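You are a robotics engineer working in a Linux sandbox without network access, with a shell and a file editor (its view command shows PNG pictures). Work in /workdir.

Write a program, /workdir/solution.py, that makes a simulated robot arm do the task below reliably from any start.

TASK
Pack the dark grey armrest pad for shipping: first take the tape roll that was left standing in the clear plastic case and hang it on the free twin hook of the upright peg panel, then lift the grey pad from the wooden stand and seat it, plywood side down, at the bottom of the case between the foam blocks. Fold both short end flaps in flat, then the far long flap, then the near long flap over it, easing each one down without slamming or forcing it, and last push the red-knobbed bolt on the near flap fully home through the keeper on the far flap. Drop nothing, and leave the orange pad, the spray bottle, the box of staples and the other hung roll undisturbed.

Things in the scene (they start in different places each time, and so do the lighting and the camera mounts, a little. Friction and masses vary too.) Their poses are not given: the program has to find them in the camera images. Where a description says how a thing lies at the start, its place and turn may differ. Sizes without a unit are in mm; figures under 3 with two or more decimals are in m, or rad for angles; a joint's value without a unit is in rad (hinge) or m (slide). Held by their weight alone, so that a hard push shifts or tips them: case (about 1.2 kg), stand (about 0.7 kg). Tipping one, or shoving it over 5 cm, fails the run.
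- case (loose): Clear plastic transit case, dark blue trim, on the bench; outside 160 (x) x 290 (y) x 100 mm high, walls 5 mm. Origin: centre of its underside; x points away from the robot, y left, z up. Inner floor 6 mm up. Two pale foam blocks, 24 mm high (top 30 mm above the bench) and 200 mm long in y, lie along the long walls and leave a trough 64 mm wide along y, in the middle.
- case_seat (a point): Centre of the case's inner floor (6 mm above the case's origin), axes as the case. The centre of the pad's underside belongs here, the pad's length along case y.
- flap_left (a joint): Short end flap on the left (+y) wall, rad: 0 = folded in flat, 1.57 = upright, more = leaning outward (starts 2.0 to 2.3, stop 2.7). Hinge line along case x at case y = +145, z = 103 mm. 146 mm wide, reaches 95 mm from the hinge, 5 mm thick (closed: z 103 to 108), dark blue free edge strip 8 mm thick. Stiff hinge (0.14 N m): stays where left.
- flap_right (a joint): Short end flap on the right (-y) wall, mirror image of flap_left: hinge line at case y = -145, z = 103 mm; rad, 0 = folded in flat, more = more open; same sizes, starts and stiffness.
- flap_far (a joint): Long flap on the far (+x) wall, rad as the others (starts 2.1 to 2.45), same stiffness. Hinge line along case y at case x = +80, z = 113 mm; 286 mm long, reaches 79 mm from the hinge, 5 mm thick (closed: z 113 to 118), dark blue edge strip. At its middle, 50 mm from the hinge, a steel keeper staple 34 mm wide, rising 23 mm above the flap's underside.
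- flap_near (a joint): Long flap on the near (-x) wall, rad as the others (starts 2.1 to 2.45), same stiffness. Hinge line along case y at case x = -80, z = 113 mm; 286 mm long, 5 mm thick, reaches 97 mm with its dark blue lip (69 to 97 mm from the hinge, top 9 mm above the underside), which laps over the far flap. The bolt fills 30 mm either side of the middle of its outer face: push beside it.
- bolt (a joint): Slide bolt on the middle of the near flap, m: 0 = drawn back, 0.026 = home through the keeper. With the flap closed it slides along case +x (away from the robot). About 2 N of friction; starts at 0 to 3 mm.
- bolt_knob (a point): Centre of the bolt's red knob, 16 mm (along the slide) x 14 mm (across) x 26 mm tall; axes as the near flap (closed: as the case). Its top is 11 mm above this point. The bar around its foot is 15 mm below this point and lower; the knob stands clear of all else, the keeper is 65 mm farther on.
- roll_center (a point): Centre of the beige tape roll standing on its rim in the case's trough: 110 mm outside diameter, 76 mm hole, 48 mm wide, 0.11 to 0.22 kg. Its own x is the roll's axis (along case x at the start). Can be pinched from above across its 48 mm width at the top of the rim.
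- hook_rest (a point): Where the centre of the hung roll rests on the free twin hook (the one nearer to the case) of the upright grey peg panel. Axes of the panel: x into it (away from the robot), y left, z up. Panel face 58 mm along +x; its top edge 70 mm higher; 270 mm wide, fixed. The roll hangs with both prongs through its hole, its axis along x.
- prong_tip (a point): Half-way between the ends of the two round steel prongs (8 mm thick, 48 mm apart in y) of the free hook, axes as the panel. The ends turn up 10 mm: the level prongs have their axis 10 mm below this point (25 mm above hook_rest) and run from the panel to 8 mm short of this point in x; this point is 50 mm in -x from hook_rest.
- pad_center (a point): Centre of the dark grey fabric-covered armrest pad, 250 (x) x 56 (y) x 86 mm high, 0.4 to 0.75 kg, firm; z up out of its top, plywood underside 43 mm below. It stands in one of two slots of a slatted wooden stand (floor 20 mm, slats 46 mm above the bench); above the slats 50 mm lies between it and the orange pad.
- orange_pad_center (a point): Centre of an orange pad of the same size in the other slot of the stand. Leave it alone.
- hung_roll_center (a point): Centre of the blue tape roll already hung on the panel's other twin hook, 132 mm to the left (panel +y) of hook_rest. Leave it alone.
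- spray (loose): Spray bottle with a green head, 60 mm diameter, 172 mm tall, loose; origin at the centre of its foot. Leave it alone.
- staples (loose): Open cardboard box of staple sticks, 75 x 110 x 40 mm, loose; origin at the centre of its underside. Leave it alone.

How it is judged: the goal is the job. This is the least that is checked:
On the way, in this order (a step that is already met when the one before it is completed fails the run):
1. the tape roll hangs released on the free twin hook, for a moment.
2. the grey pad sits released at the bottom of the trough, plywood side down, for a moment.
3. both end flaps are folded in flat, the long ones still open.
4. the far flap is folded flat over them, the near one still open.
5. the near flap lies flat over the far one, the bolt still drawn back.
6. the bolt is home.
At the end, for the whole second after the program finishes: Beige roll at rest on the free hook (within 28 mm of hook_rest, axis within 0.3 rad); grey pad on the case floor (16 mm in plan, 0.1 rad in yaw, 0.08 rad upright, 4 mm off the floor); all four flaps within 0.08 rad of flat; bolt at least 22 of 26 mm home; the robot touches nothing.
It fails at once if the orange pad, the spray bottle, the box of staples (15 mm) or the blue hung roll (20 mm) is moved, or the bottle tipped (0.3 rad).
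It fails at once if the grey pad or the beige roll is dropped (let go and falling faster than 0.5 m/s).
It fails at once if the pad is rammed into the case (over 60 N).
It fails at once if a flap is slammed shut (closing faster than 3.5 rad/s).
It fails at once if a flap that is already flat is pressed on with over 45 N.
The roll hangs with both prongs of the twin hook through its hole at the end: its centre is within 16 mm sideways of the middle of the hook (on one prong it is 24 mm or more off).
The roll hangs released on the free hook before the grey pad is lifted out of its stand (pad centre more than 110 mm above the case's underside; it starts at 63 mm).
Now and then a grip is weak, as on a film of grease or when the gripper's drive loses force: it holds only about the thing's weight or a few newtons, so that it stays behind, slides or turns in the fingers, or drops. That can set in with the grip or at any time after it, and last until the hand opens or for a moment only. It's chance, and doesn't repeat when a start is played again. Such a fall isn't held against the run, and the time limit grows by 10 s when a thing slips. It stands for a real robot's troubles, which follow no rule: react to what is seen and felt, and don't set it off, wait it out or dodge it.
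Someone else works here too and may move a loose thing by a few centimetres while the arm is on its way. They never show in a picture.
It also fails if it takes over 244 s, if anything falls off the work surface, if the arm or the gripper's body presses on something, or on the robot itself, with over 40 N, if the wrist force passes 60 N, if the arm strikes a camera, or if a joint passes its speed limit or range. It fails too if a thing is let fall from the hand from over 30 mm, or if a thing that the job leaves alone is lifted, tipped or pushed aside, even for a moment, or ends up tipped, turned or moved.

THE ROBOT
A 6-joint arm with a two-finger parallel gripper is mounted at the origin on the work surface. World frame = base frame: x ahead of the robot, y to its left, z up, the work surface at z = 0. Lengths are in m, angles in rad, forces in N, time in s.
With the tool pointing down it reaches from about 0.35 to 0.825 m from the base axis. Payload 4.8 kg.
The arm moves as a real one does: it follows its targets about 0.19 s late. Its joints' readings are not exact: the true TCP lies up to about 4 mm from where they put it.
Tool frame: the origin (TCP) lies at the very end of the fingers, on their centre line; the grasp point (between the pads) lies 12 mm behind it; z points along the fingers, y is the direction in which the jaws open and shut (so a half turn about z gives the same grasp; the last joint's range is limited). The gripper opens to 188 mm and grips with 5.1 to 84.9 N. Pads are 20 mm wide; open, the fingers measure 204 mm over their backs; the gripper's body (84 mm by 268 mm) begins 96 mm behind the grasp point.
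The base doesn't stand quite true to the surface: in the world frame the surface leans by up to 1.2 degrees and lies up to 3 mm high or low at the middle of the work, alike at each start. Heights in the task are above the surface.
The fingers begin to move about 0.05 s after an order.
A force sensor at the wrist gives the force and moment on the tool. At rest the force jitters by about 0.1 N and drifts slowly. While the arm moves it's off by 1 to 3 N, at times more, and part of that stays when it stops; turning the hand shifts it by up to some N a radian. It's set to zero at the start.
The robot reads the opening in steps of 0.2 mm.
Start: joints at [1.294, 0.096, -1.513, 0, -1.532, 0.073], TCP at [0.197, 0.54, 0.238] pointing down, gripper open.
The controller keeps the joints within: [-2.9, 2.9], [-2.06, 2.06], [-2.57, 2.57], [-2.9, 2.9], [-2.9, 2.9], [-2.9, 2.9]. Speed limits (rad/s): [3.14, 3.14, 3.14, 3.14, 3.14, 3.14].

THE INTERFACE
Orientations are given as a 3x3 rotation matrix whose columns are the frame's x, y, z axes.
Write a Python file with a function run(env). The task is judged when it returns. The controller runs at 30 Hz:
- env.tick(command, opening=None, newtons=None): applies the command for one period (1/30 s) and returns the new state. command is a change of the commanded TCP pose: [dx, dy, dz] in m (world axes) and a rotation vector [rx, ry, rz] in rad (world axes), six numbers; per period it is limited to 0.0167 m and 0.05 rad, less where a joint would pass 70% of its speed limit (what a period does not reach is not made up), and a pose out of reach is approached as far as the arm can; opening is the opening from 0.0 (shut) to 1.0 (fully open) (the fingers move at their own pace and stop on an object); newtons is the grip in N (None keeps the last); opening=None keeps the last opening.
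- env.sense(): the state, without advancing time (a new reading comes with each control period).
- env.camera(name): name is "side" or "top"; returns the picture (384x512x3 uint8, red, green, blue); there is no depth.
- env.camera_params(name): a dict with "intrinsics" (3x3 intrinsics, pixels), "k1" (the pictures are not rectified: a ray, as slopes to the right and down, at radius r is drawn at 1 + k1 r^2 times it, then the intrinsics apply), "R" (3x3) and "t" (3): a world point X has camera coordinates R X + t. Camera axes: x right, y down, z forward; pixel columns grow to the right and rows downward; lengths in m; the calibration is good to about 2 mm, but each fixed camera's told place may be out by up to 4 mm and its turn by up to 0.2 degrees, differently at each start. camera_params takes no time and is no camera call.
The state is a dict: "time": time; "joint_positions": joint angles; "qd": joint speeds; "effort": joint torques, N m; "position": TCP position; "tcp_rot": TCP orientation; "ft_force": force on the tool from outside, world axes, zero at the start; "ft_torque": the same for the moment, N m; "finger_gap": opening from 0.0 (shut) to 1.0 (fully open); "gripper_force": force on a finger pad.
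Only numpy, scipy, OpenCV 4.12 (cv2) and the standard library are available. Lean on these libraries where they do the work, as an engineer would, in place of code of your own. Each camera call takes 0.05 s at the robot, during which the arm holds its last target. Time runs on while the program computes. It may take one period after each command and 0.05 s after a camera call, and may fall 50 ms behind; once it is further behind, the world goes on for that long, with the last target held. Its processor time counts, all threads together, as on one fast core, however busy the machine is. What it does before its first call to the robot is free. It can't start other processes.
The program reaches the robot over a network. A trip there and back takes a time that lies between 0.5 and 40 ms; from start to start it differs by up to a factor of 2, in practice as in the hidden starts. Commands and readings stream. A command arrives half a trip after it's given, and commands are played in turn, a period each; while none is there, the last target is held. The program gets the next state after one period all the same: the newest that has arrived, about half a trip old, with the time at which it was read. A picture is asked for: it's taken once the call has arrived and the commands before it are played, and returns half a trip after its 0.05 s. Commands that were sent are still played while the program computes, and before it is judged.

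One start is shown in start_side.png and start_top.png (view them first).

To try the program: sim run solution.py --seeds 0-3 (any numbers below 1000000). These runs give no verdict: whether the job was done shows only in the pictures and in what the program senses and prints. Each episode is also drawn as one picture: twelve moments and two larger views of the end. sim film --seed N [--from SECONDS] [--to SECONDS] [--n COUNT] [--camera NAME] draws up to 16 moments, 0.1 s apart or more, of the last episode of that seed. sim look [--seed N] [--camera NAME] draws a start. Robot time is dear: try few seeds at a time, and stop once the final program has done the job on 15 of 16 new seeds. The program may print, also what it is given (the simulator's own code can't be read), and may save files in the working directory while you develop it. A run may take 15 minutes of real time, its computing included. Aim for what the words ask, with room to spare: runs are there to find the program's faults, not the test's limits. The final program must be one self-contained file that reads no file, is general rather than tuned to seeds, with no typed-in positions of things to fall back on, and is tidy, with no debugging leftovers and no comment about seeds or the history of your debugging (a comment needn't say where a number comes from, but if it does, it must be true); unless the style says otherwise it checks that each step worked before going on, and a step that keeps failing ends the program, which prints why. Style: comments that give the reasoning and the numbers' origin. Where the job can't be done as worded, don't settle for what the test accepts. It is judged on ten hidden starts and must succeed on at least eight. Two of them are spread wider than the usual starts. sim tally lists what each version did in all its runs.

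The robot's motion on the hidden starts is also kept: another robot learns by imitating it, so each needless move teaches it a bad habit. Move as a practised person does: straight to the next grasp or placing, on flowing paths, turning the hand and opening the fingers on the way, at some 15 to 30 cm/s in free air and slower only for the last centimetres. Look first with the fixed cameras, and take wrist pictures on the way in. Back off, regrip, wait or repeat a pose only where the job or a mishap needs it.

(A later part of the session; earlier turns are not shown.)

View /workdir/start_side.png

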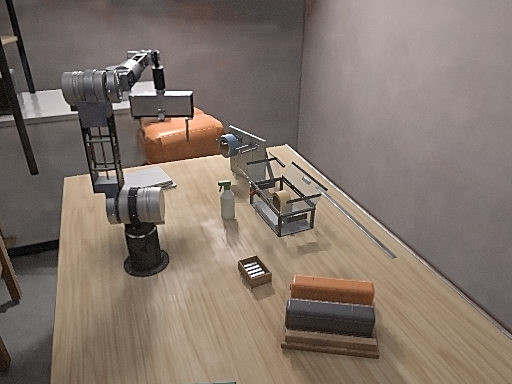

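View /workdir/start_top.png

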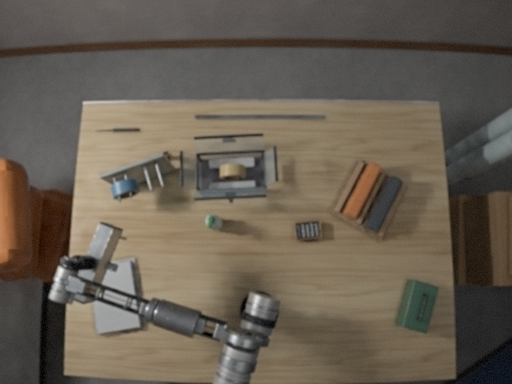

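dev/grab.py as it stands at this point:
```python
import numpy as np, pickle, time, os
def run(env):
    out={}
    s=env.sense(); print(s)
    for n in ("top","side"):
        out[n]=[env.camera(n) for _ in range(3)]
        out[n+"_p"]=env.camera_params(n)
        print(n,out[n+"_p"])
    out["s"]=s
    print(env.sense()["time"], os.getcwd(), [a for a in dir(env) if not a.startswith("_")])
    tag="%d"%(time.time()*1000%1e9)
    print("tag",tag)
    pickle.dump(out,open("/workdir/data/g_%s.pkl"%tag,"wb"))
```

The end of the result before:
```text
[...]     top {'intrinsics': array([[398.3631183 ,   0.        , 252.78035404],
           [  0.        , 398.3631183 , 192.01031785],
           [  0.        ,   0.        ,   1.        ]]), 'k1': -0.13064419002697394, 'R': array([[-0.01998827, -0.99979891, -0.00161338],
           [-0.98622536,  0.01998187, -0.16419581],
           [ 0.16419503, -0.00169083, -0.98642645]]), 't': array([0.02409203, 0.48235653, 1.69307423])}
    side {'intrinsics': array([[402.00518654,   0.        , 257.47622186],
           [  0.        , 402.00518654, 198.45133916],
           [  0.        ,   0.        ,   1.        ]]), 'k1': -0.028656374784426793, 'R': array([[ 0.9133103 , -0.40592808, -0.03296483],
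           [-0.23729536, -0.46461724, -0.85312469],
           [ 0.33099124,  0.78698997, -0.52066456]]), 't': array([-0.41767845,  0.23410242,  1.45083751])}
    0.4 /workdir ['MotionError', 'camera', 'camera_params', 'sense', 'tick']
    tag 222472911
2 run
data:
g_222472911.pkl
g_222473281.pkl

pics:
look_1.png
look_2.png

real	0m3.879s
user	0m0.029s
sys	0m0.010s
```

```bash
cd /workdir; rm data/*; cat > dev/grab.py <<'E'
import numpy as np, pickle, time, os
def run(env):
    out={}
    s=env.sense()
    for n in ("top","side"):
        out[n]=[env.camera(n) for _ in range(3)]
        out[n+"_p"]=env.camera_params(n)
    out["s"]=s
    tag="%d"%(time.time()*1e6%1e12)
    print("tag",tag)
    pickle.dump(out,open("/workdir/data/g_%s.pkl"%tag,"wb"))
E
sim run dev/grab.py --seeds 0-23 > /tmp/o.txt; python3 - <<'E'
import re,os
t=open('/tmp/o.txt').read()
for s,tag in re.findall(r'seed (\d+):.*?tag (\d+)',t,re.S):
    os.rename(f'data/g_{tag}.pkl',f'data/s{s}.pkl')
import pickle,cv2,numpy as np
for n,crop in (("top",(slice(85,265),slice(70,450))),("side",(slice(100,384),slice(170,450)))):
  for k in range(2):
    ims=[]
    for s in range(12*k,12*k+12):
        d=pickle.load(open(f'data/s{s}.pkl','rb'))
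        a=np.ascontiguousarray(d[n][0][crop][:,:,::-1]); a=cv2.resize(a,None,fx=1.5,fy=1.5,interpolation=cv2.INTER_CUBIC)
        cv2.putText(a,str(s),(5,20),0,0.7,(0,255,255),2); ims.append(a)
    c=3 if n=="top" else 4
    cv2.imwrite(f'/tmp/{n}{k}.png',np.vstack([np.hstack(ims[i:i+c]) for i in range(0,12,c)]))
E
ls data
```

View /tmp/top0.png

View /tmp/top1.png

View /tmp/side0.png

View /tmp/side1.png

```text
s0.pkl
s1.pkl
s10.pkl
s11.pkl
s12.pkl
s13.pkl
s14.pkl
s15.pkl
s16.pkl
s17.pkl
s18.pkl
s19.pkl
s2.pkl
s20.pkl
s21.pkl
s22.pkl
s23.pkl
s3.pkl
s4.pkl
s5.pkl
s6.pkl
s7.pkl
s8.pkl
s9.pkl
```

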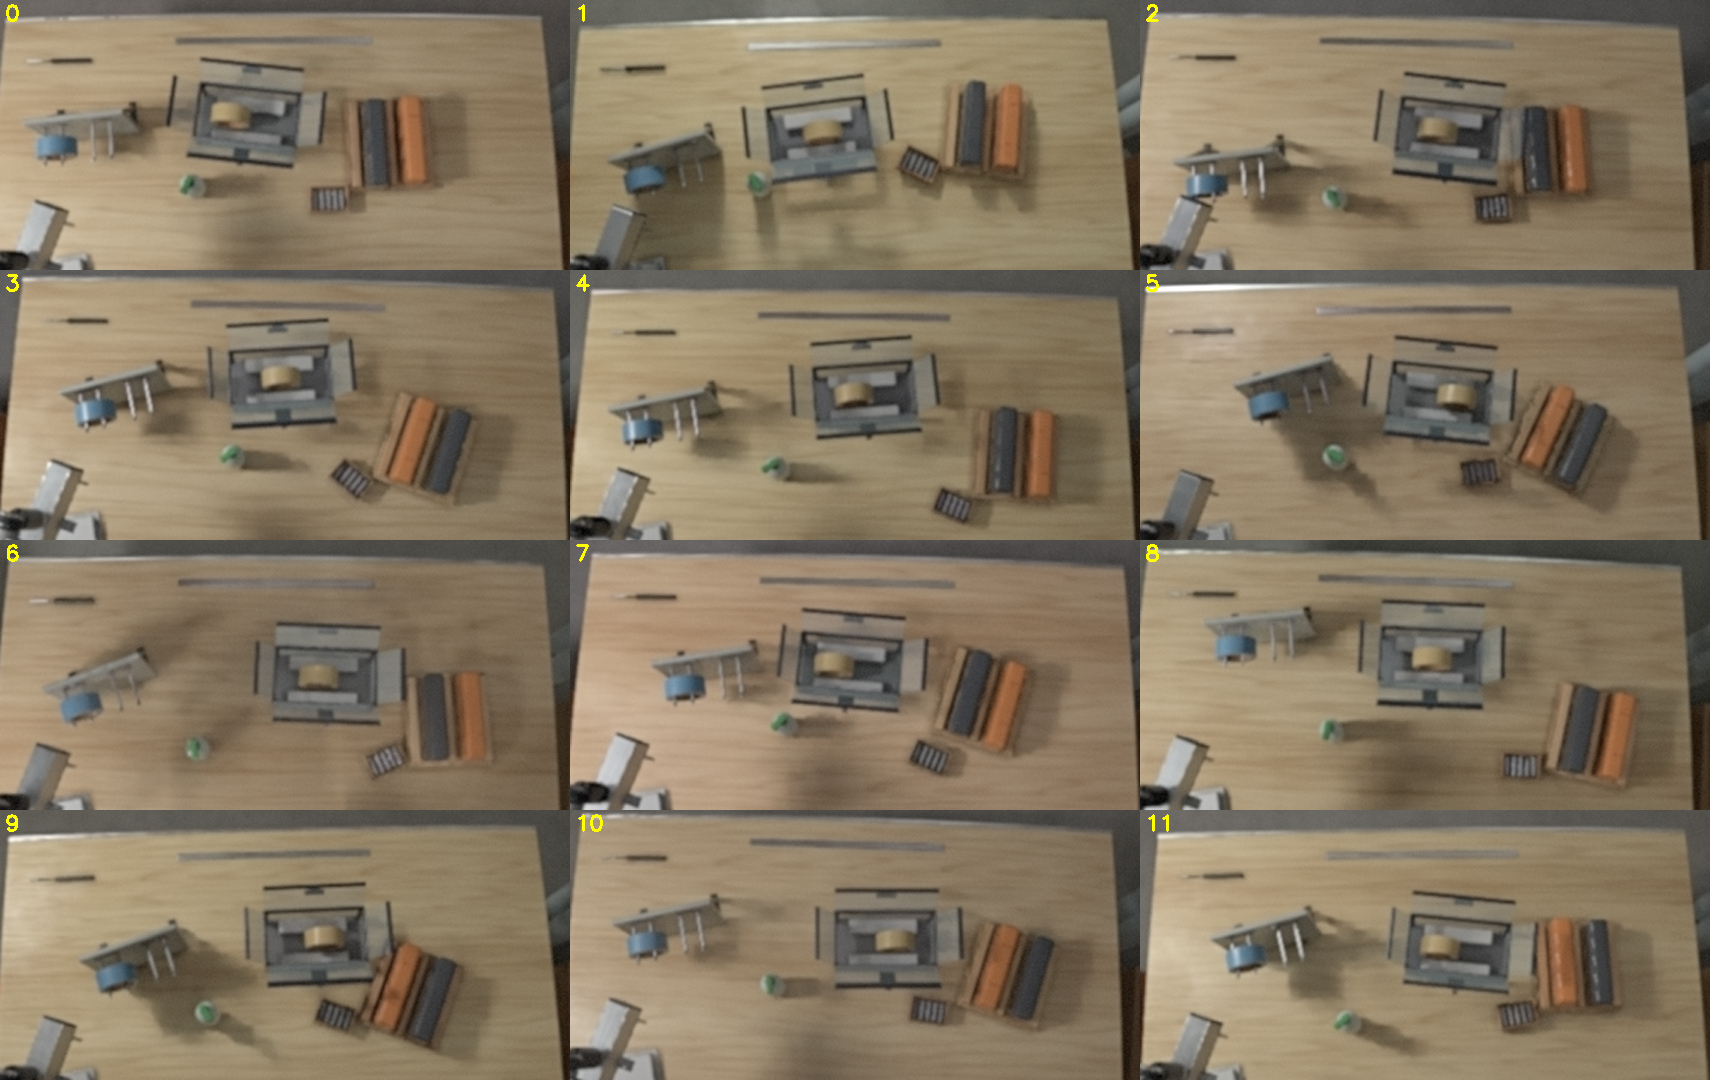

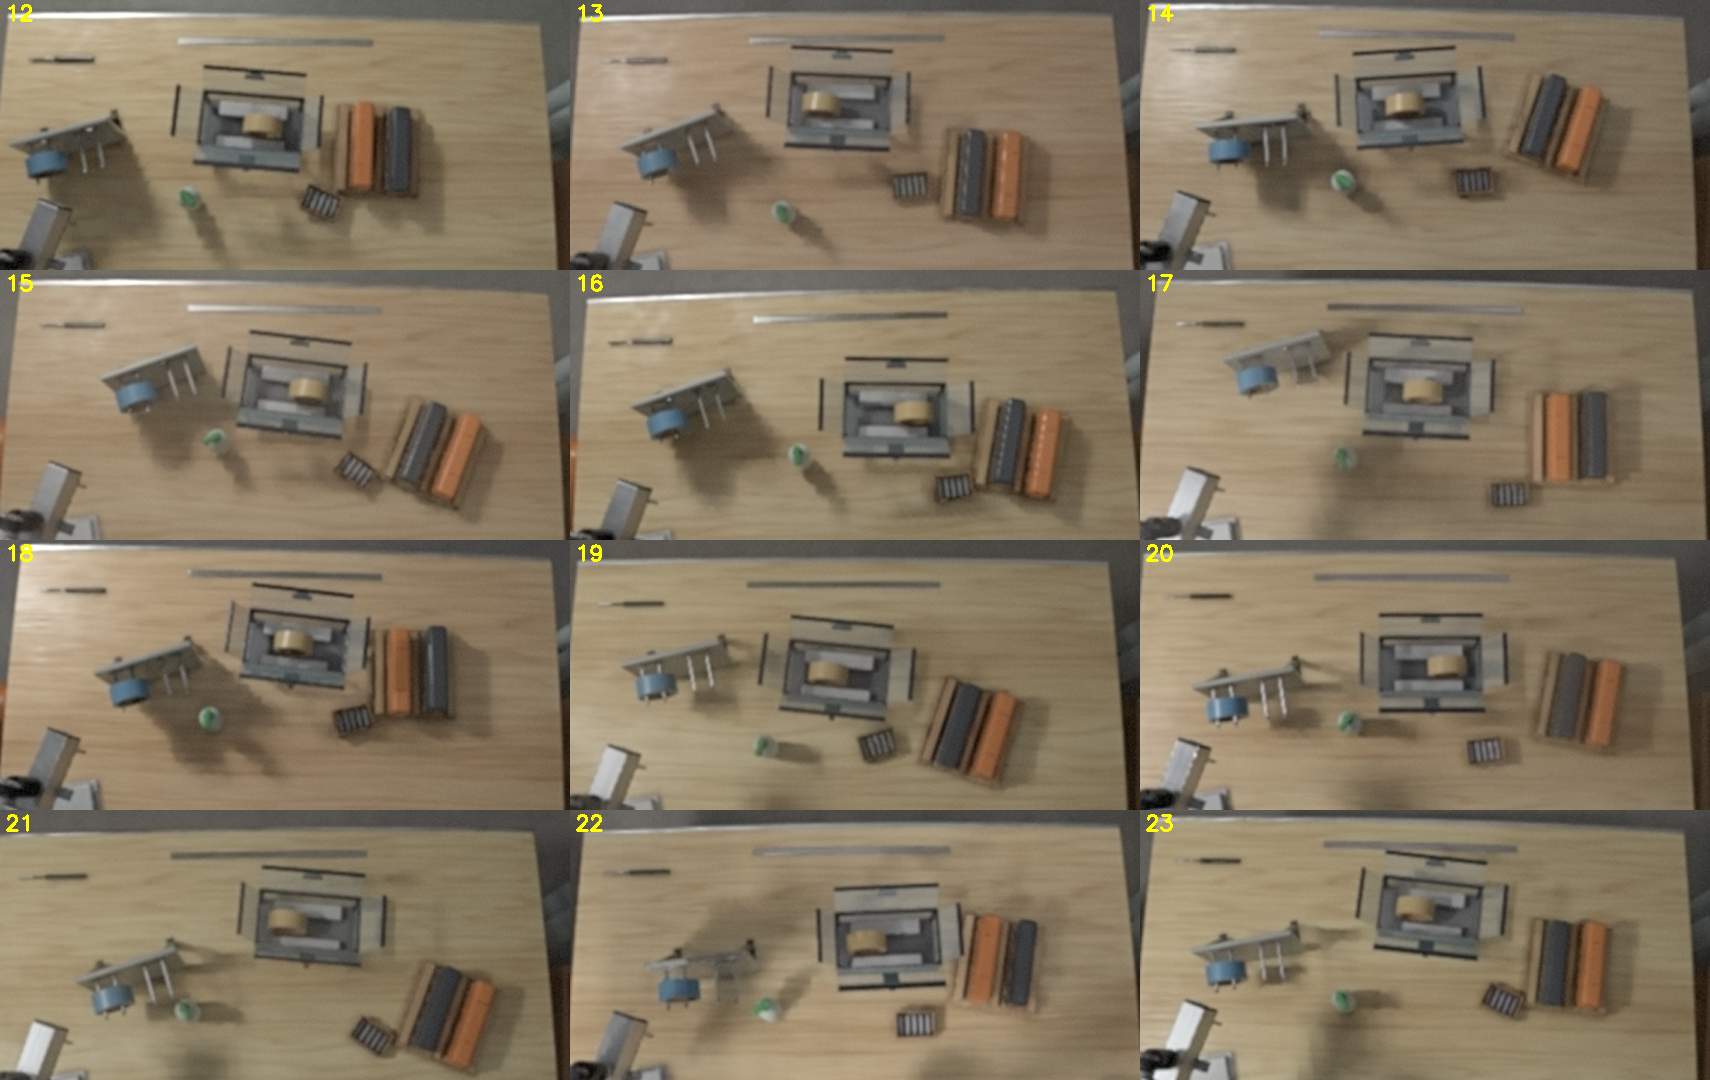

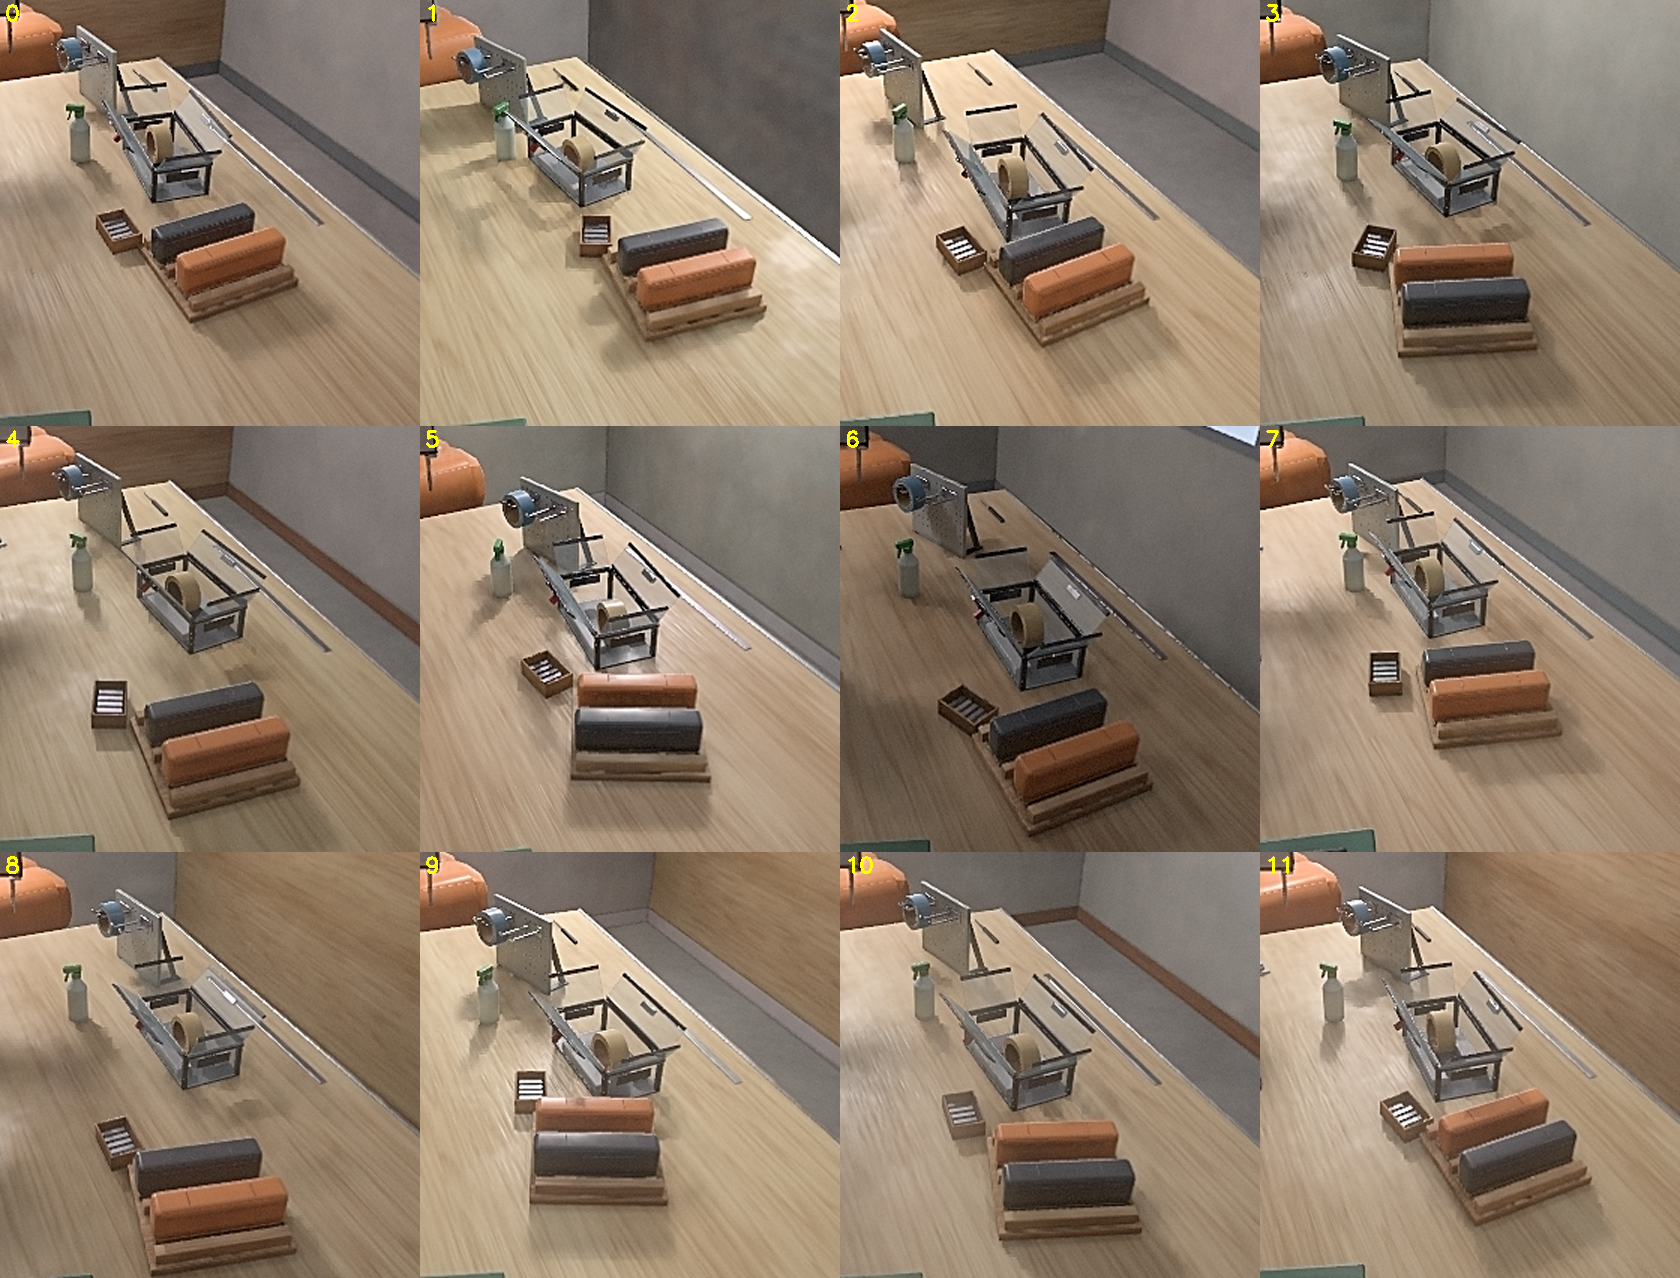

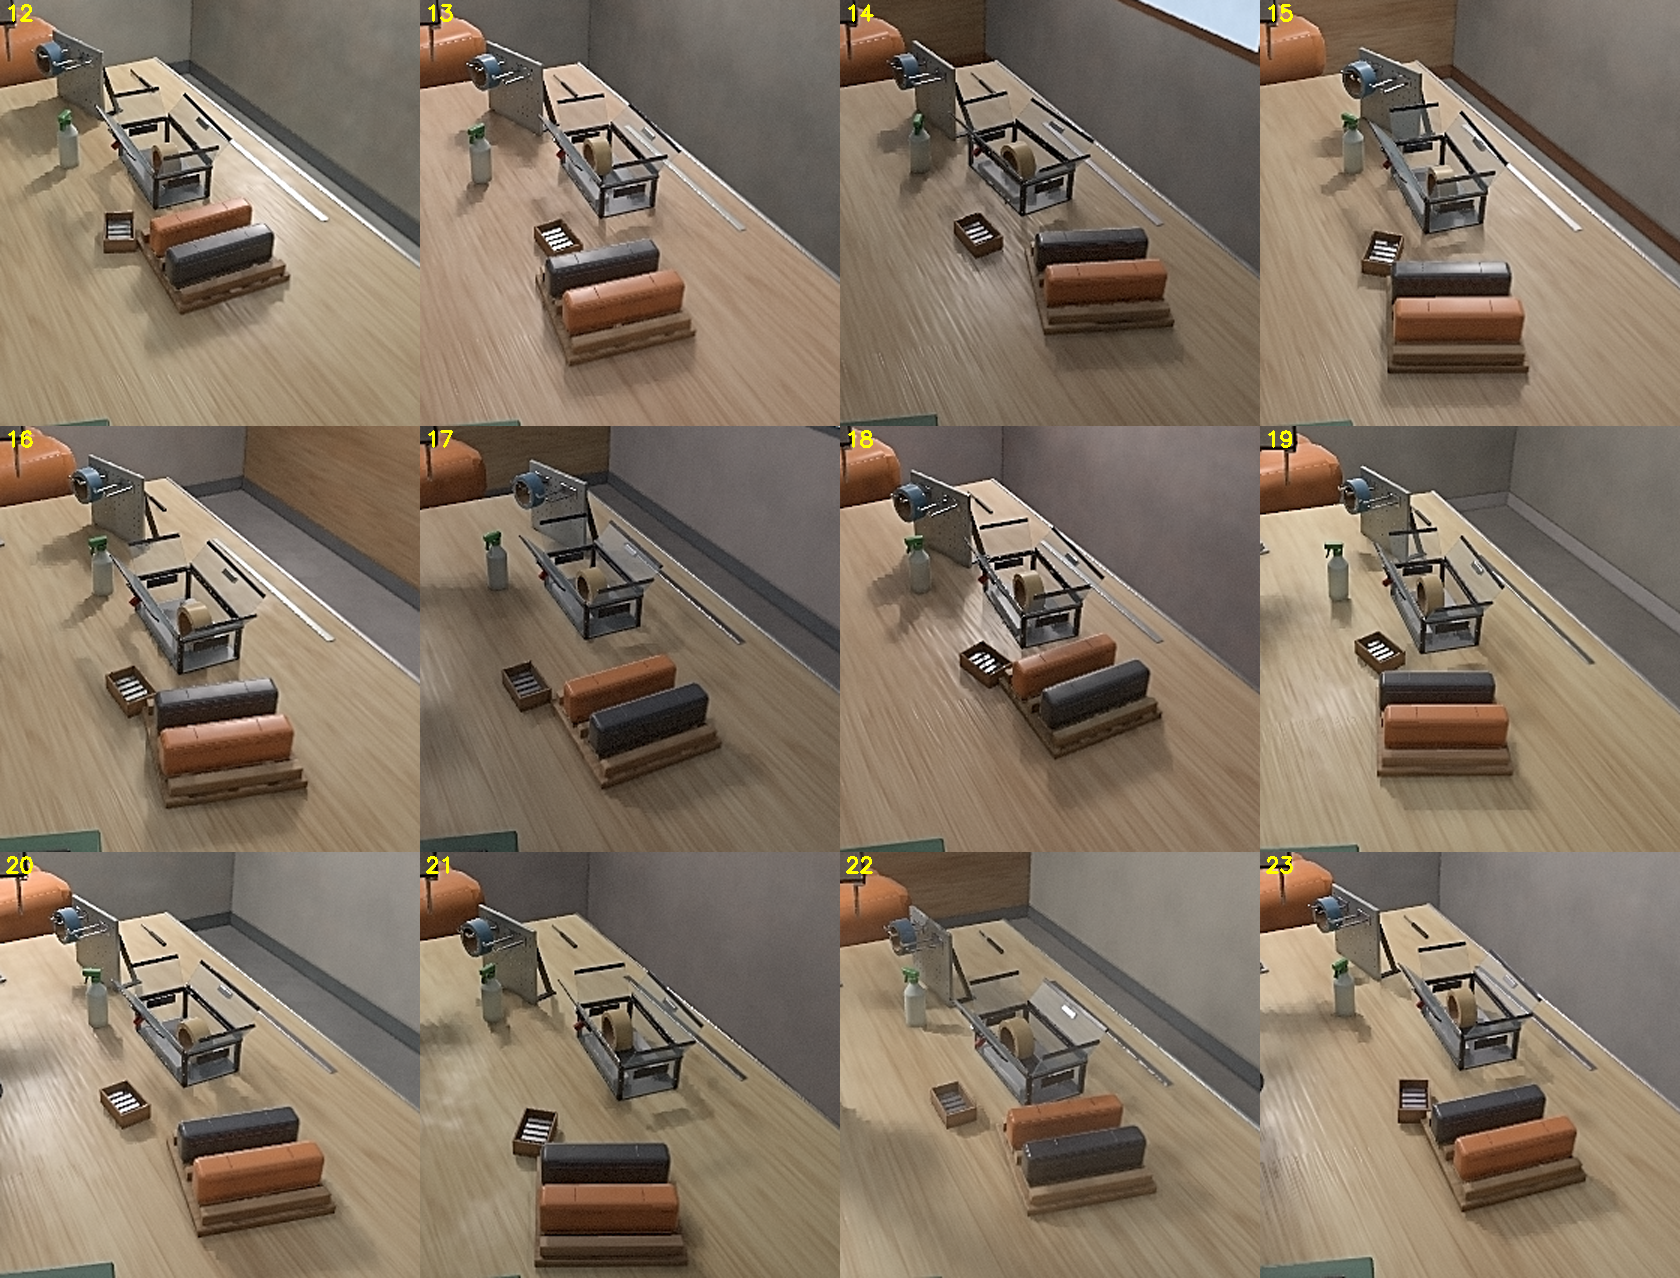

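```bash
cd /workdir; python3 - <<'E'
import pickle,cv2,numpy as np
ims=[];im2=[]
for s in range(6):
    d=pickle.load(open(f'data/s{s}.pkl','rb'))
    a=np.mean(d['side'],0).astype(np.uint8)[40:170,90:220,::-1]; ims.append(cv2.resize(a,None,fx=4.5,fy=4.5,interpolation=cv2.INTER_CUBIC))
    a=np.mean(d['top'],0).astype(np.uint8)[200:330,30:160,::-1]; im2.append(cv2.resize(a,None,fx=4.5,fy=4.5,interpolation=cv2.INTER_CUBIC))
    print([np.std(d[n][0].astype(float)-d[n][1])/1.414 for n in ('top','side')], d['s']['joint_positions'])
cv2.imwrite('/tmp/a.png',np.vstack([np.hstack(ims[:3]),np.hstack(im2[:3])]))
for s in range(24):
    d=pickle.load(open(f'data/s{s}.pkl','rb'))
    print(s,[(-d[n]['R'].T@d[n]['t']).round(3) for n in ('top_p','side_p')],d['top_p']['k1'],d['top_p']['intrinsics'][0,0],d['s']['position'].round(4))
E
```

View /tmp/a.png

```text
[np.float64(1.7431519331583794), np.float64(2.432435435253868)] [ 1.29755225  0.09645748 -1.51322182  0.00457019 -1.52877951  0.07343424]
[np.float64(1.8024878893982317), np.float64(2.2106822640176937)] [ 1.29756344  0.09646773 -1.51323741  0.00455906 -1.52877635  0.07346382]
[np.float64(1.986380361691371), np.float64(2.2812545064972065)] [ 1.29757849  0.09646811 -1.51323022  0.00456915 -1.52878852  0.07347279]
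[np.float64(1.8301064966760066), np.float64(2.312102844825242)] [ 1.29756764  0.0964661  -1.51324139  0.00456788 -1.5287613   0.07345793]
[np.float64(1.8865468877354798), np.float64(2.4437368232273333)] [ 1.29756607  0.0964682  -1.51323338  0.00457684 -1.52877402  0.07345717]
[np.float64(1.884855722701361), np.float64(2.268172638474111)] [ 1.29756848  0.09645635 -1.51323628  0.00455083 -1.52877189  0.07344312]
0 [array([0.213, 0.007, 1.727]), array([-0.043, -1.217,  0.927])] -0.13064419002697394 398.36311829648264 [0.1938 0.5425 0.2381]
1 [array([0.198, 0.017, 1.749]), array([-0.043, -1.203,  0.941])] -0.13064419002697394 398.36311829648264 [0.1938 0.5425 0.2381]
2 [array([0.208, 0.035, 1.752]), array([-0.047, -1.2  ,  0.963])] -0.13064419002697394 398.36311829648264 [0.1938 0.5425 0.2381]
3 [array([0.221, 0.018, 1.753]), array([-0.063, -1.195,  0.927])] -0.13064419002697394 398.36311829648264 [0.1938 0.5425 0.2381]
4 [array([0.199, 0.005, 1.754]), array([-0.027, -1.229,  0.956])] -0.13064419002697394 398.36311829648264 [0.1938 0.5425 0.2381]
5 [array([0.207, 0.03 , 1.741]), array([-0.059, -1.206,  0.946])] -0.13064419002697394 398.36311829648264 [0.1938 0.5425 0.2381]
6 [array([0.235, 0.003, 1.741]), array([-0.042, -1.218,  0.939])] -0.13064419002697394 398.36311829648264 [0.1938 0.5425 0.2381]
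7 [array([0.195, 0.009, 1.733]), array([-0.061, -1.222,  0.947])] -0.13064419002697394 398.36311829648264 [0.1938 0.5425 0.2381]
8 [array([0.229, 0.027, 1.743]), array([-0.027, -1.214,  0.964])] -0.13064419002697394 398.36311829648264 [0.1938 0.5425 0.2381]
9 [array([0.206, 0.016, 1.753]), array([-0.029, -1.201,  0.95 ])] -0.13064419002697394 398.36311829648264 [0.1938 0.5425 0.2381]
10 [array([0.234, 0.009, 1.759]), array([-0.025, -1.2  ,  0.965])] -0.13064419002697394 398.36311829648264 [0.1938 0.5425 0.2381]
11 [array([0.205, 0.01 , 1.759]), array([-0.036, -1.219,  0.968])] -0.13064419002697394 398.36311829648264 [0.1938 0.5425 0.2381]
12 [array([0.218, 0.024, 1.742]), array([-0.059, -1.199,  0.958])] -0.13064419002697394 398.36311829648264 [0.1938 0.5425 0.2381]
13 [array([0.232, 0.014, 1.754]), array([-0.056, -1.211,  0.956])] -0.13064419002697394 398.36311829648264 [0.1938 0.5425 0.2381]
14 [array([0.229, 0.016, 1.745]), array([-0.051, -1.22 ,  0.945])] -0.13064419002697394 398.36311829648264 [0.1938 0.5425 0.2381]
15 [array([0.204, 0.022, 1.753]), array([-0.048, -1.207,  0.957])] -0.13064419002697394 398.36311829648264 [0.1938 0.5425 0.2381]
16 [array([ 0.21 , -0.005,  1.75 ]), array([-0.025, -1.228,  0.931])] -0.13064419002697394 398.36311829648264 [0.1938 0.5425 0.2381]
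17 [array([0.236, 0.029, 1.739]), array([-0.046, -1.225,  0.929])] -0.13064419002697394 398.36311829648264 [0.1938 0.5425 0.2381]
18 [array([2.170e-01, 1.000e-03, 1.753e+00]), array([-0.053, -1.208,  0.96 ])] -0.13064419002697394 398.36311829648264 [0.1938 0.5425 0.2381]
19 [array([0.23 , 0.009, 1.748]), array([-0.045, -1.218,  0.951])] -0.13064419002697394 398.36311829648264 [0.1938 0.5425 0.2381]
20 [array([0.23 , 0.035, 1.753]), array([-0.054, -1.227,  0.937])] -0.13064419002697394 398.36311829648264 [0.1938 0.5425 0.2381]
21 [array([0.229, 0.034, 1.736]), array([-0.049, -1.204,  0.945])] -0.13064419002697394 398.36311829648264 [0.1938 0.5425 0.2381]
22 [array([0.203, 0.006, 1.725]), array([-0.045, -1.216,  0.947])] -0.13064419002697394 398.36311829648264 [0.1938 0.5425 0.2381]
23 [array([0.22 , 0.023, 1.761]), array([-0.058, -1.22 ,  0.956])] -0.13064419002697394 398.36311829648264 [0.1938 0.5425 0.2381]
```

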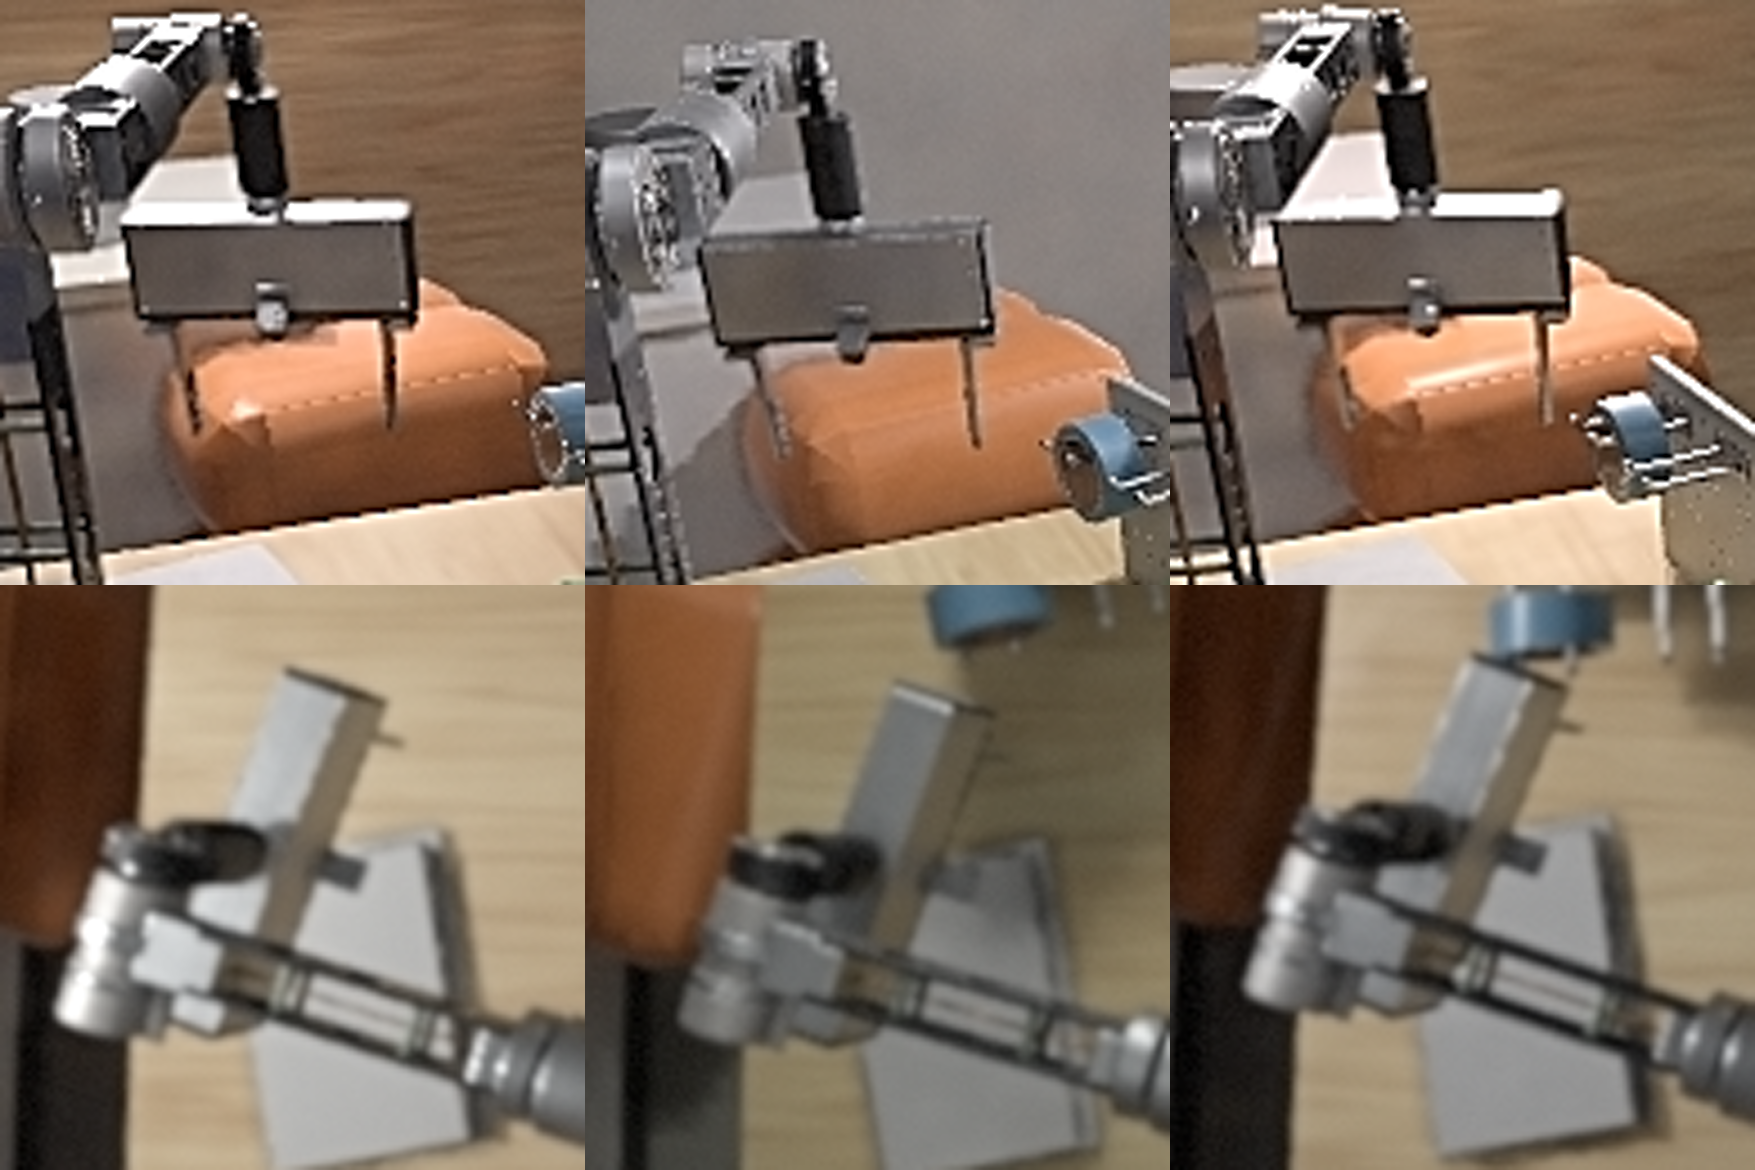

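```bash
cd /workdir; cat > dev/geo.py <<'E'
import numpy as np, cv2, pickle
class Cam:
    def __init__(s,p):
        s.K=np.array(p['intrinsics']); s.k1=p['k1']; s.R=np.array(p['R']); s.t=np.array(p['t']); s.c=-s.R.T@s.t
    def proj(s,X):
        q=np.asarray(X)@s.R.T+s.t; u=q[...,:2]/q[...,2:]
        u=u*(1+s.k1*(u*u).sum(-1,keepdims=True))
        return u*s.K[0,0]+s.K[:2,2]
    def ray(s,px):
        d=(np.asarray(px,float)-s.K[:2,2])/s.K[0,0]; u=d.copy()
        for _ in range(10): u=d/(1+s.k1*(u*u).sum(-1,keepdims=True))
        return np.concatenate([u,np.ones_like(u[...,:1])],-1)@s.R
    def at(s,px,z):
        r=s.ray(px); return s.c+r*((z-s.c[2])/r[...,2:])
def tri(cs,ps):
    A=np.zeros((3,3));b=np.zeros(3)
    for c,p in zip(cs,ps):
        r=c.ray(p); r/=np.linalg.norm(r); M=np.eye(3)-np.outer(r,r); A+=M;b+=M@c.c
    return np.linalg.solve(A,b)
def load(s): return pickle.load(open(f'/workdir/data/s{s}.pkl','rb'))
E
python3 - <<'E'
import sys; sys.path.insert(0,'dev')
from geo import *
def blob(m):
    n,l,st,c=cv2.connectedComponentsWithStats(m.astype(np.uint8)); 
    if n<2: return np.array([np.nan,np.nan]),0
    i=1+np.argmax(st[1:,4]); return c[i],st[i,4]
for s in range(24):
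    d=load(s); cs=[Cam(d['top_p']),Cam(d['side_p'])]
    out=[]
    for lo,hi in (((95,60,60),(115,255,255)),((45,70,40),(80,255,255))):
        ps=[]
        for n in ('top','side'):
            h=cv2.cvtColor(d[n][0],cv2.COLOR_RGB2HSV); m=cv2.inRange(h,lo,hi)>0
            if n=='top': m[:100]=0;m[260:]=0;m[:,300:]=0;m[:,:80]=0
            else: m[:110]=0;m[260:]=0;m[:,:170]=0;m[:,320:]=0
            ps.append(blob(m)[0])
        out.append(tri(cs,ps).round(3))
    print(s,out)
E
cat > dev/probe.py <<'E'
import numpy as np, pickle
from scipy.spatial.transform import Rotation as Rot
def down(yaw): return Rot.from_euler('z',yaw).as_matrix()@np.array([[0,1,0],[1,0,0],[0,0,-1.]])
def run(env):
    s=env.sense(); P=s['position'].copy(); R=s['tcp_rot'].copy(); log=[]; shots=[]
    def tick(p,r,o=None):
        nonlocal P,R
        st=env.tick(np.r_[p-P,Rot.from_matrix(r@R.T).as_rotvec()],o); P,R=p,r
        log.append(dict(st,P=P,R=R,o=o))
    def go(p,r,o=None,v=0.25,shot=True):
        p=np.array(p); p0,r0=P,R; w=Rot.from_matrix(r@r0.T).as_rotvec()
        n=int(30*1.5*max(np.linalg.norm(p-p0)/v,np.linalg.norm(w)/0.9))+4
        for i in range(1,n+1):
            u=i/n;u=u*u*(3-2*u); tick(p0+u*(p-p0),Rot.from_rotvec(u*w).as_matrix()@r0,o)
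        for i in range(18): tick(P,R)
        if shot: shots.append(dict(top=env.camera('top'),side=env.camera('side'),s=env.sense()))
    go([0.22,0.5,0.33],down(0),0.5)
    go([0.5,0.35,0.33],down(0.2),0.5)
    go([0.6,0.05,0.25],down(0),0.0)
    go([0.6,0.05,0.25],down(-1.57),1.0)
    go([0.55,-0.35,0.22],down(-1.7),0.5)
    go([0.55,-0.35,0.22],down(0),0.5)
    go([0.7,0.0,0.25],Rot.from_euler('xy',[0.3,-0.3]).as_matrix()@down(0),0.0)
    go([0.78,0.0,0.25],down(0),0.0)
    go([0.86,0.0,0.25],down(0),0.0,v=0.1)
    pickle.dump(dict(log=log,shots=shots,top_p=env.camera_params('top'),side_p=env.camera_params('side')),open('/workdir/data/probe.pkl','wb'))
    for s in shots: print(s['s']['position'].round(4),s['s']['joint_positions'].round(3),s['s']['ft_force'].round(2),s['s']['ft_torque'].round(3))
E
time sim run dev/probe.py --seeds 4
```

```text
0 [array([0.508, 0.581, 0.19 ]), array([0.402, 0.231, 0.153])]
1 [array([0.436, 0.55 , 0.186]), array([0.415, 0.261, 0.139])]
2 [array([0.393, 0.541, 0.195]), array([0.366, 0.221, 0.158])]
3 [array([0.496, 0.5  , 0.187]), array([0.381, 0.148, 0.147])]
4 [array([0.459, 0.547, 0.211]), array([nan, nan, nan])]
5 [array([0.541, 0.394, 0.183]), array([0.392, 0.219, 0.146])]
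6 [array([0.456, 0.515, 0.2  ]), array([0.343, 0.206, 0.164])]
7 [array([0.49 , 0.45 , 0.197]), array([0.397, 0.196, 0.158])]
8 [array([0.598, 0.478, 0.202]), array([nan, nan, nan])]
9 [array([nan, nan, nan]), array([nan, nan, nan])]
10 [array([0.502, 0.526, 0.22 ]), array([nan, nan, nan])]
11 [array([nan, nan, nan]), array([nan, nan, nan])]
12 [array([0.453, 0.614, 0.191]), array([0.358, 0.238, 0.145])]
13 [array([0.468, 0.518, 0.183]), array([0.32 , 0.181, 0.151])]
14 [array([0.466, 0.498, 0.184]), array([0.389, 0.197, 0.142])]
15 [array([0.555, 0.404, 0.171]), array([0.427, 0.185, 0.154])]
16 [array([0.517, 0.497, 0.182]), array([0.409, 0.144, 0.156])]
17 [array([0.595, 0.459, 0.193]), array([0.382, 0.222, 0.152])]
18 [array([0.467, 0.409, 0.198]), array([0.39 , 0.2  , 0.165])]
19 [array([0.522, 0.503, 0.193]), array([0.352, 0.217, 0.163])]
20 [array([0.436, 0.479, 0.191]), array([0.4  , 0.176, 0.148])]
21 [array([0.418, 0.417, 0.19 ]), array([0.382, 0.236, 0.149])]
22 [array([0.413, 0.451, 0.214]), array([0.365, 0.245, 0.155])]
23 [array([0.434, 0.514, 0.19 ]), array([0.363, 0.203, 0.151])]
seed 4: ran (25.55 s)
  peaks (forces smoothed over 0.04 s; joint_speed as a share of its limit): {'wrist_N': 2.47, 'joint_speed': 0.48}
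  printed:
    [0.2231 0.4974 0.3302] [ 1.23   0.031 -1.411 -0.005 -1.702 -0.339] [0.51 0.21 0.14] [ 0.01  -0.007  0.01 ]
    [0.5038 0.3469 0.3304] [ 0.675  0.203 -1.224 -0.006 -1.712 -1.093] [0.51 0.19 0.17] [ 0.014 -0.01   0.001]
    [0.6032 0.0478 0.2503] [ 0.151  0.17  -1.411 -0.004 -1.557 -1.418] [ 0.78 -0.12  0.19] [ 0.022 -0.021 -0.007]
    [0.6033 0.0477 0.2503] [ 0.15   0.178 -1.402 -0.004 -1.565  0.154] [0.13 0.78 0.04] [ 0.035 -0.024 -0.009]
    [ 0.5533 -0.3523  0.2204] [-0.5    0.312 -1.3   -0.006 -1.53  -0.368] [0.65 1.14 0.26] [ 0.04  -0.04  -0.005]
    [ 0.5533 -0.3522  0.2204] [-0.503  0.306 -1.307  0.    -1.523 -2.071] [ 0.53  0.08 -0.08] [ 0.006 -0.003  0.006]
    [ 0.7033 -0.0027  0.251 ] [-0.119  0.182 -1.423  0.345 -1.285 -1.787] [ 0.77 -0.   -0.11] [-0.363  0.357 -0.011]
    [ 0.7829 -0.0027  0.2503] [ 0.051  0.703 -0.717 -0.002 -1.718 -1.515] [0.7  0.22 0.  ] [ 0.037 -0.016  0.005]
    [ 0.8516 -0.0024  0.2458] [ 0.048  1.157 -0.    -0.004 -1.97  -1.521] [0.1  0.18 0.11] [ 0.004 -0.    -0.001]
seed 4 drawn, picture: /workdir/pics/film_27_4.png
1 run

real	0m24.223s
user	0m0.035s
sys	0m0.004s
```

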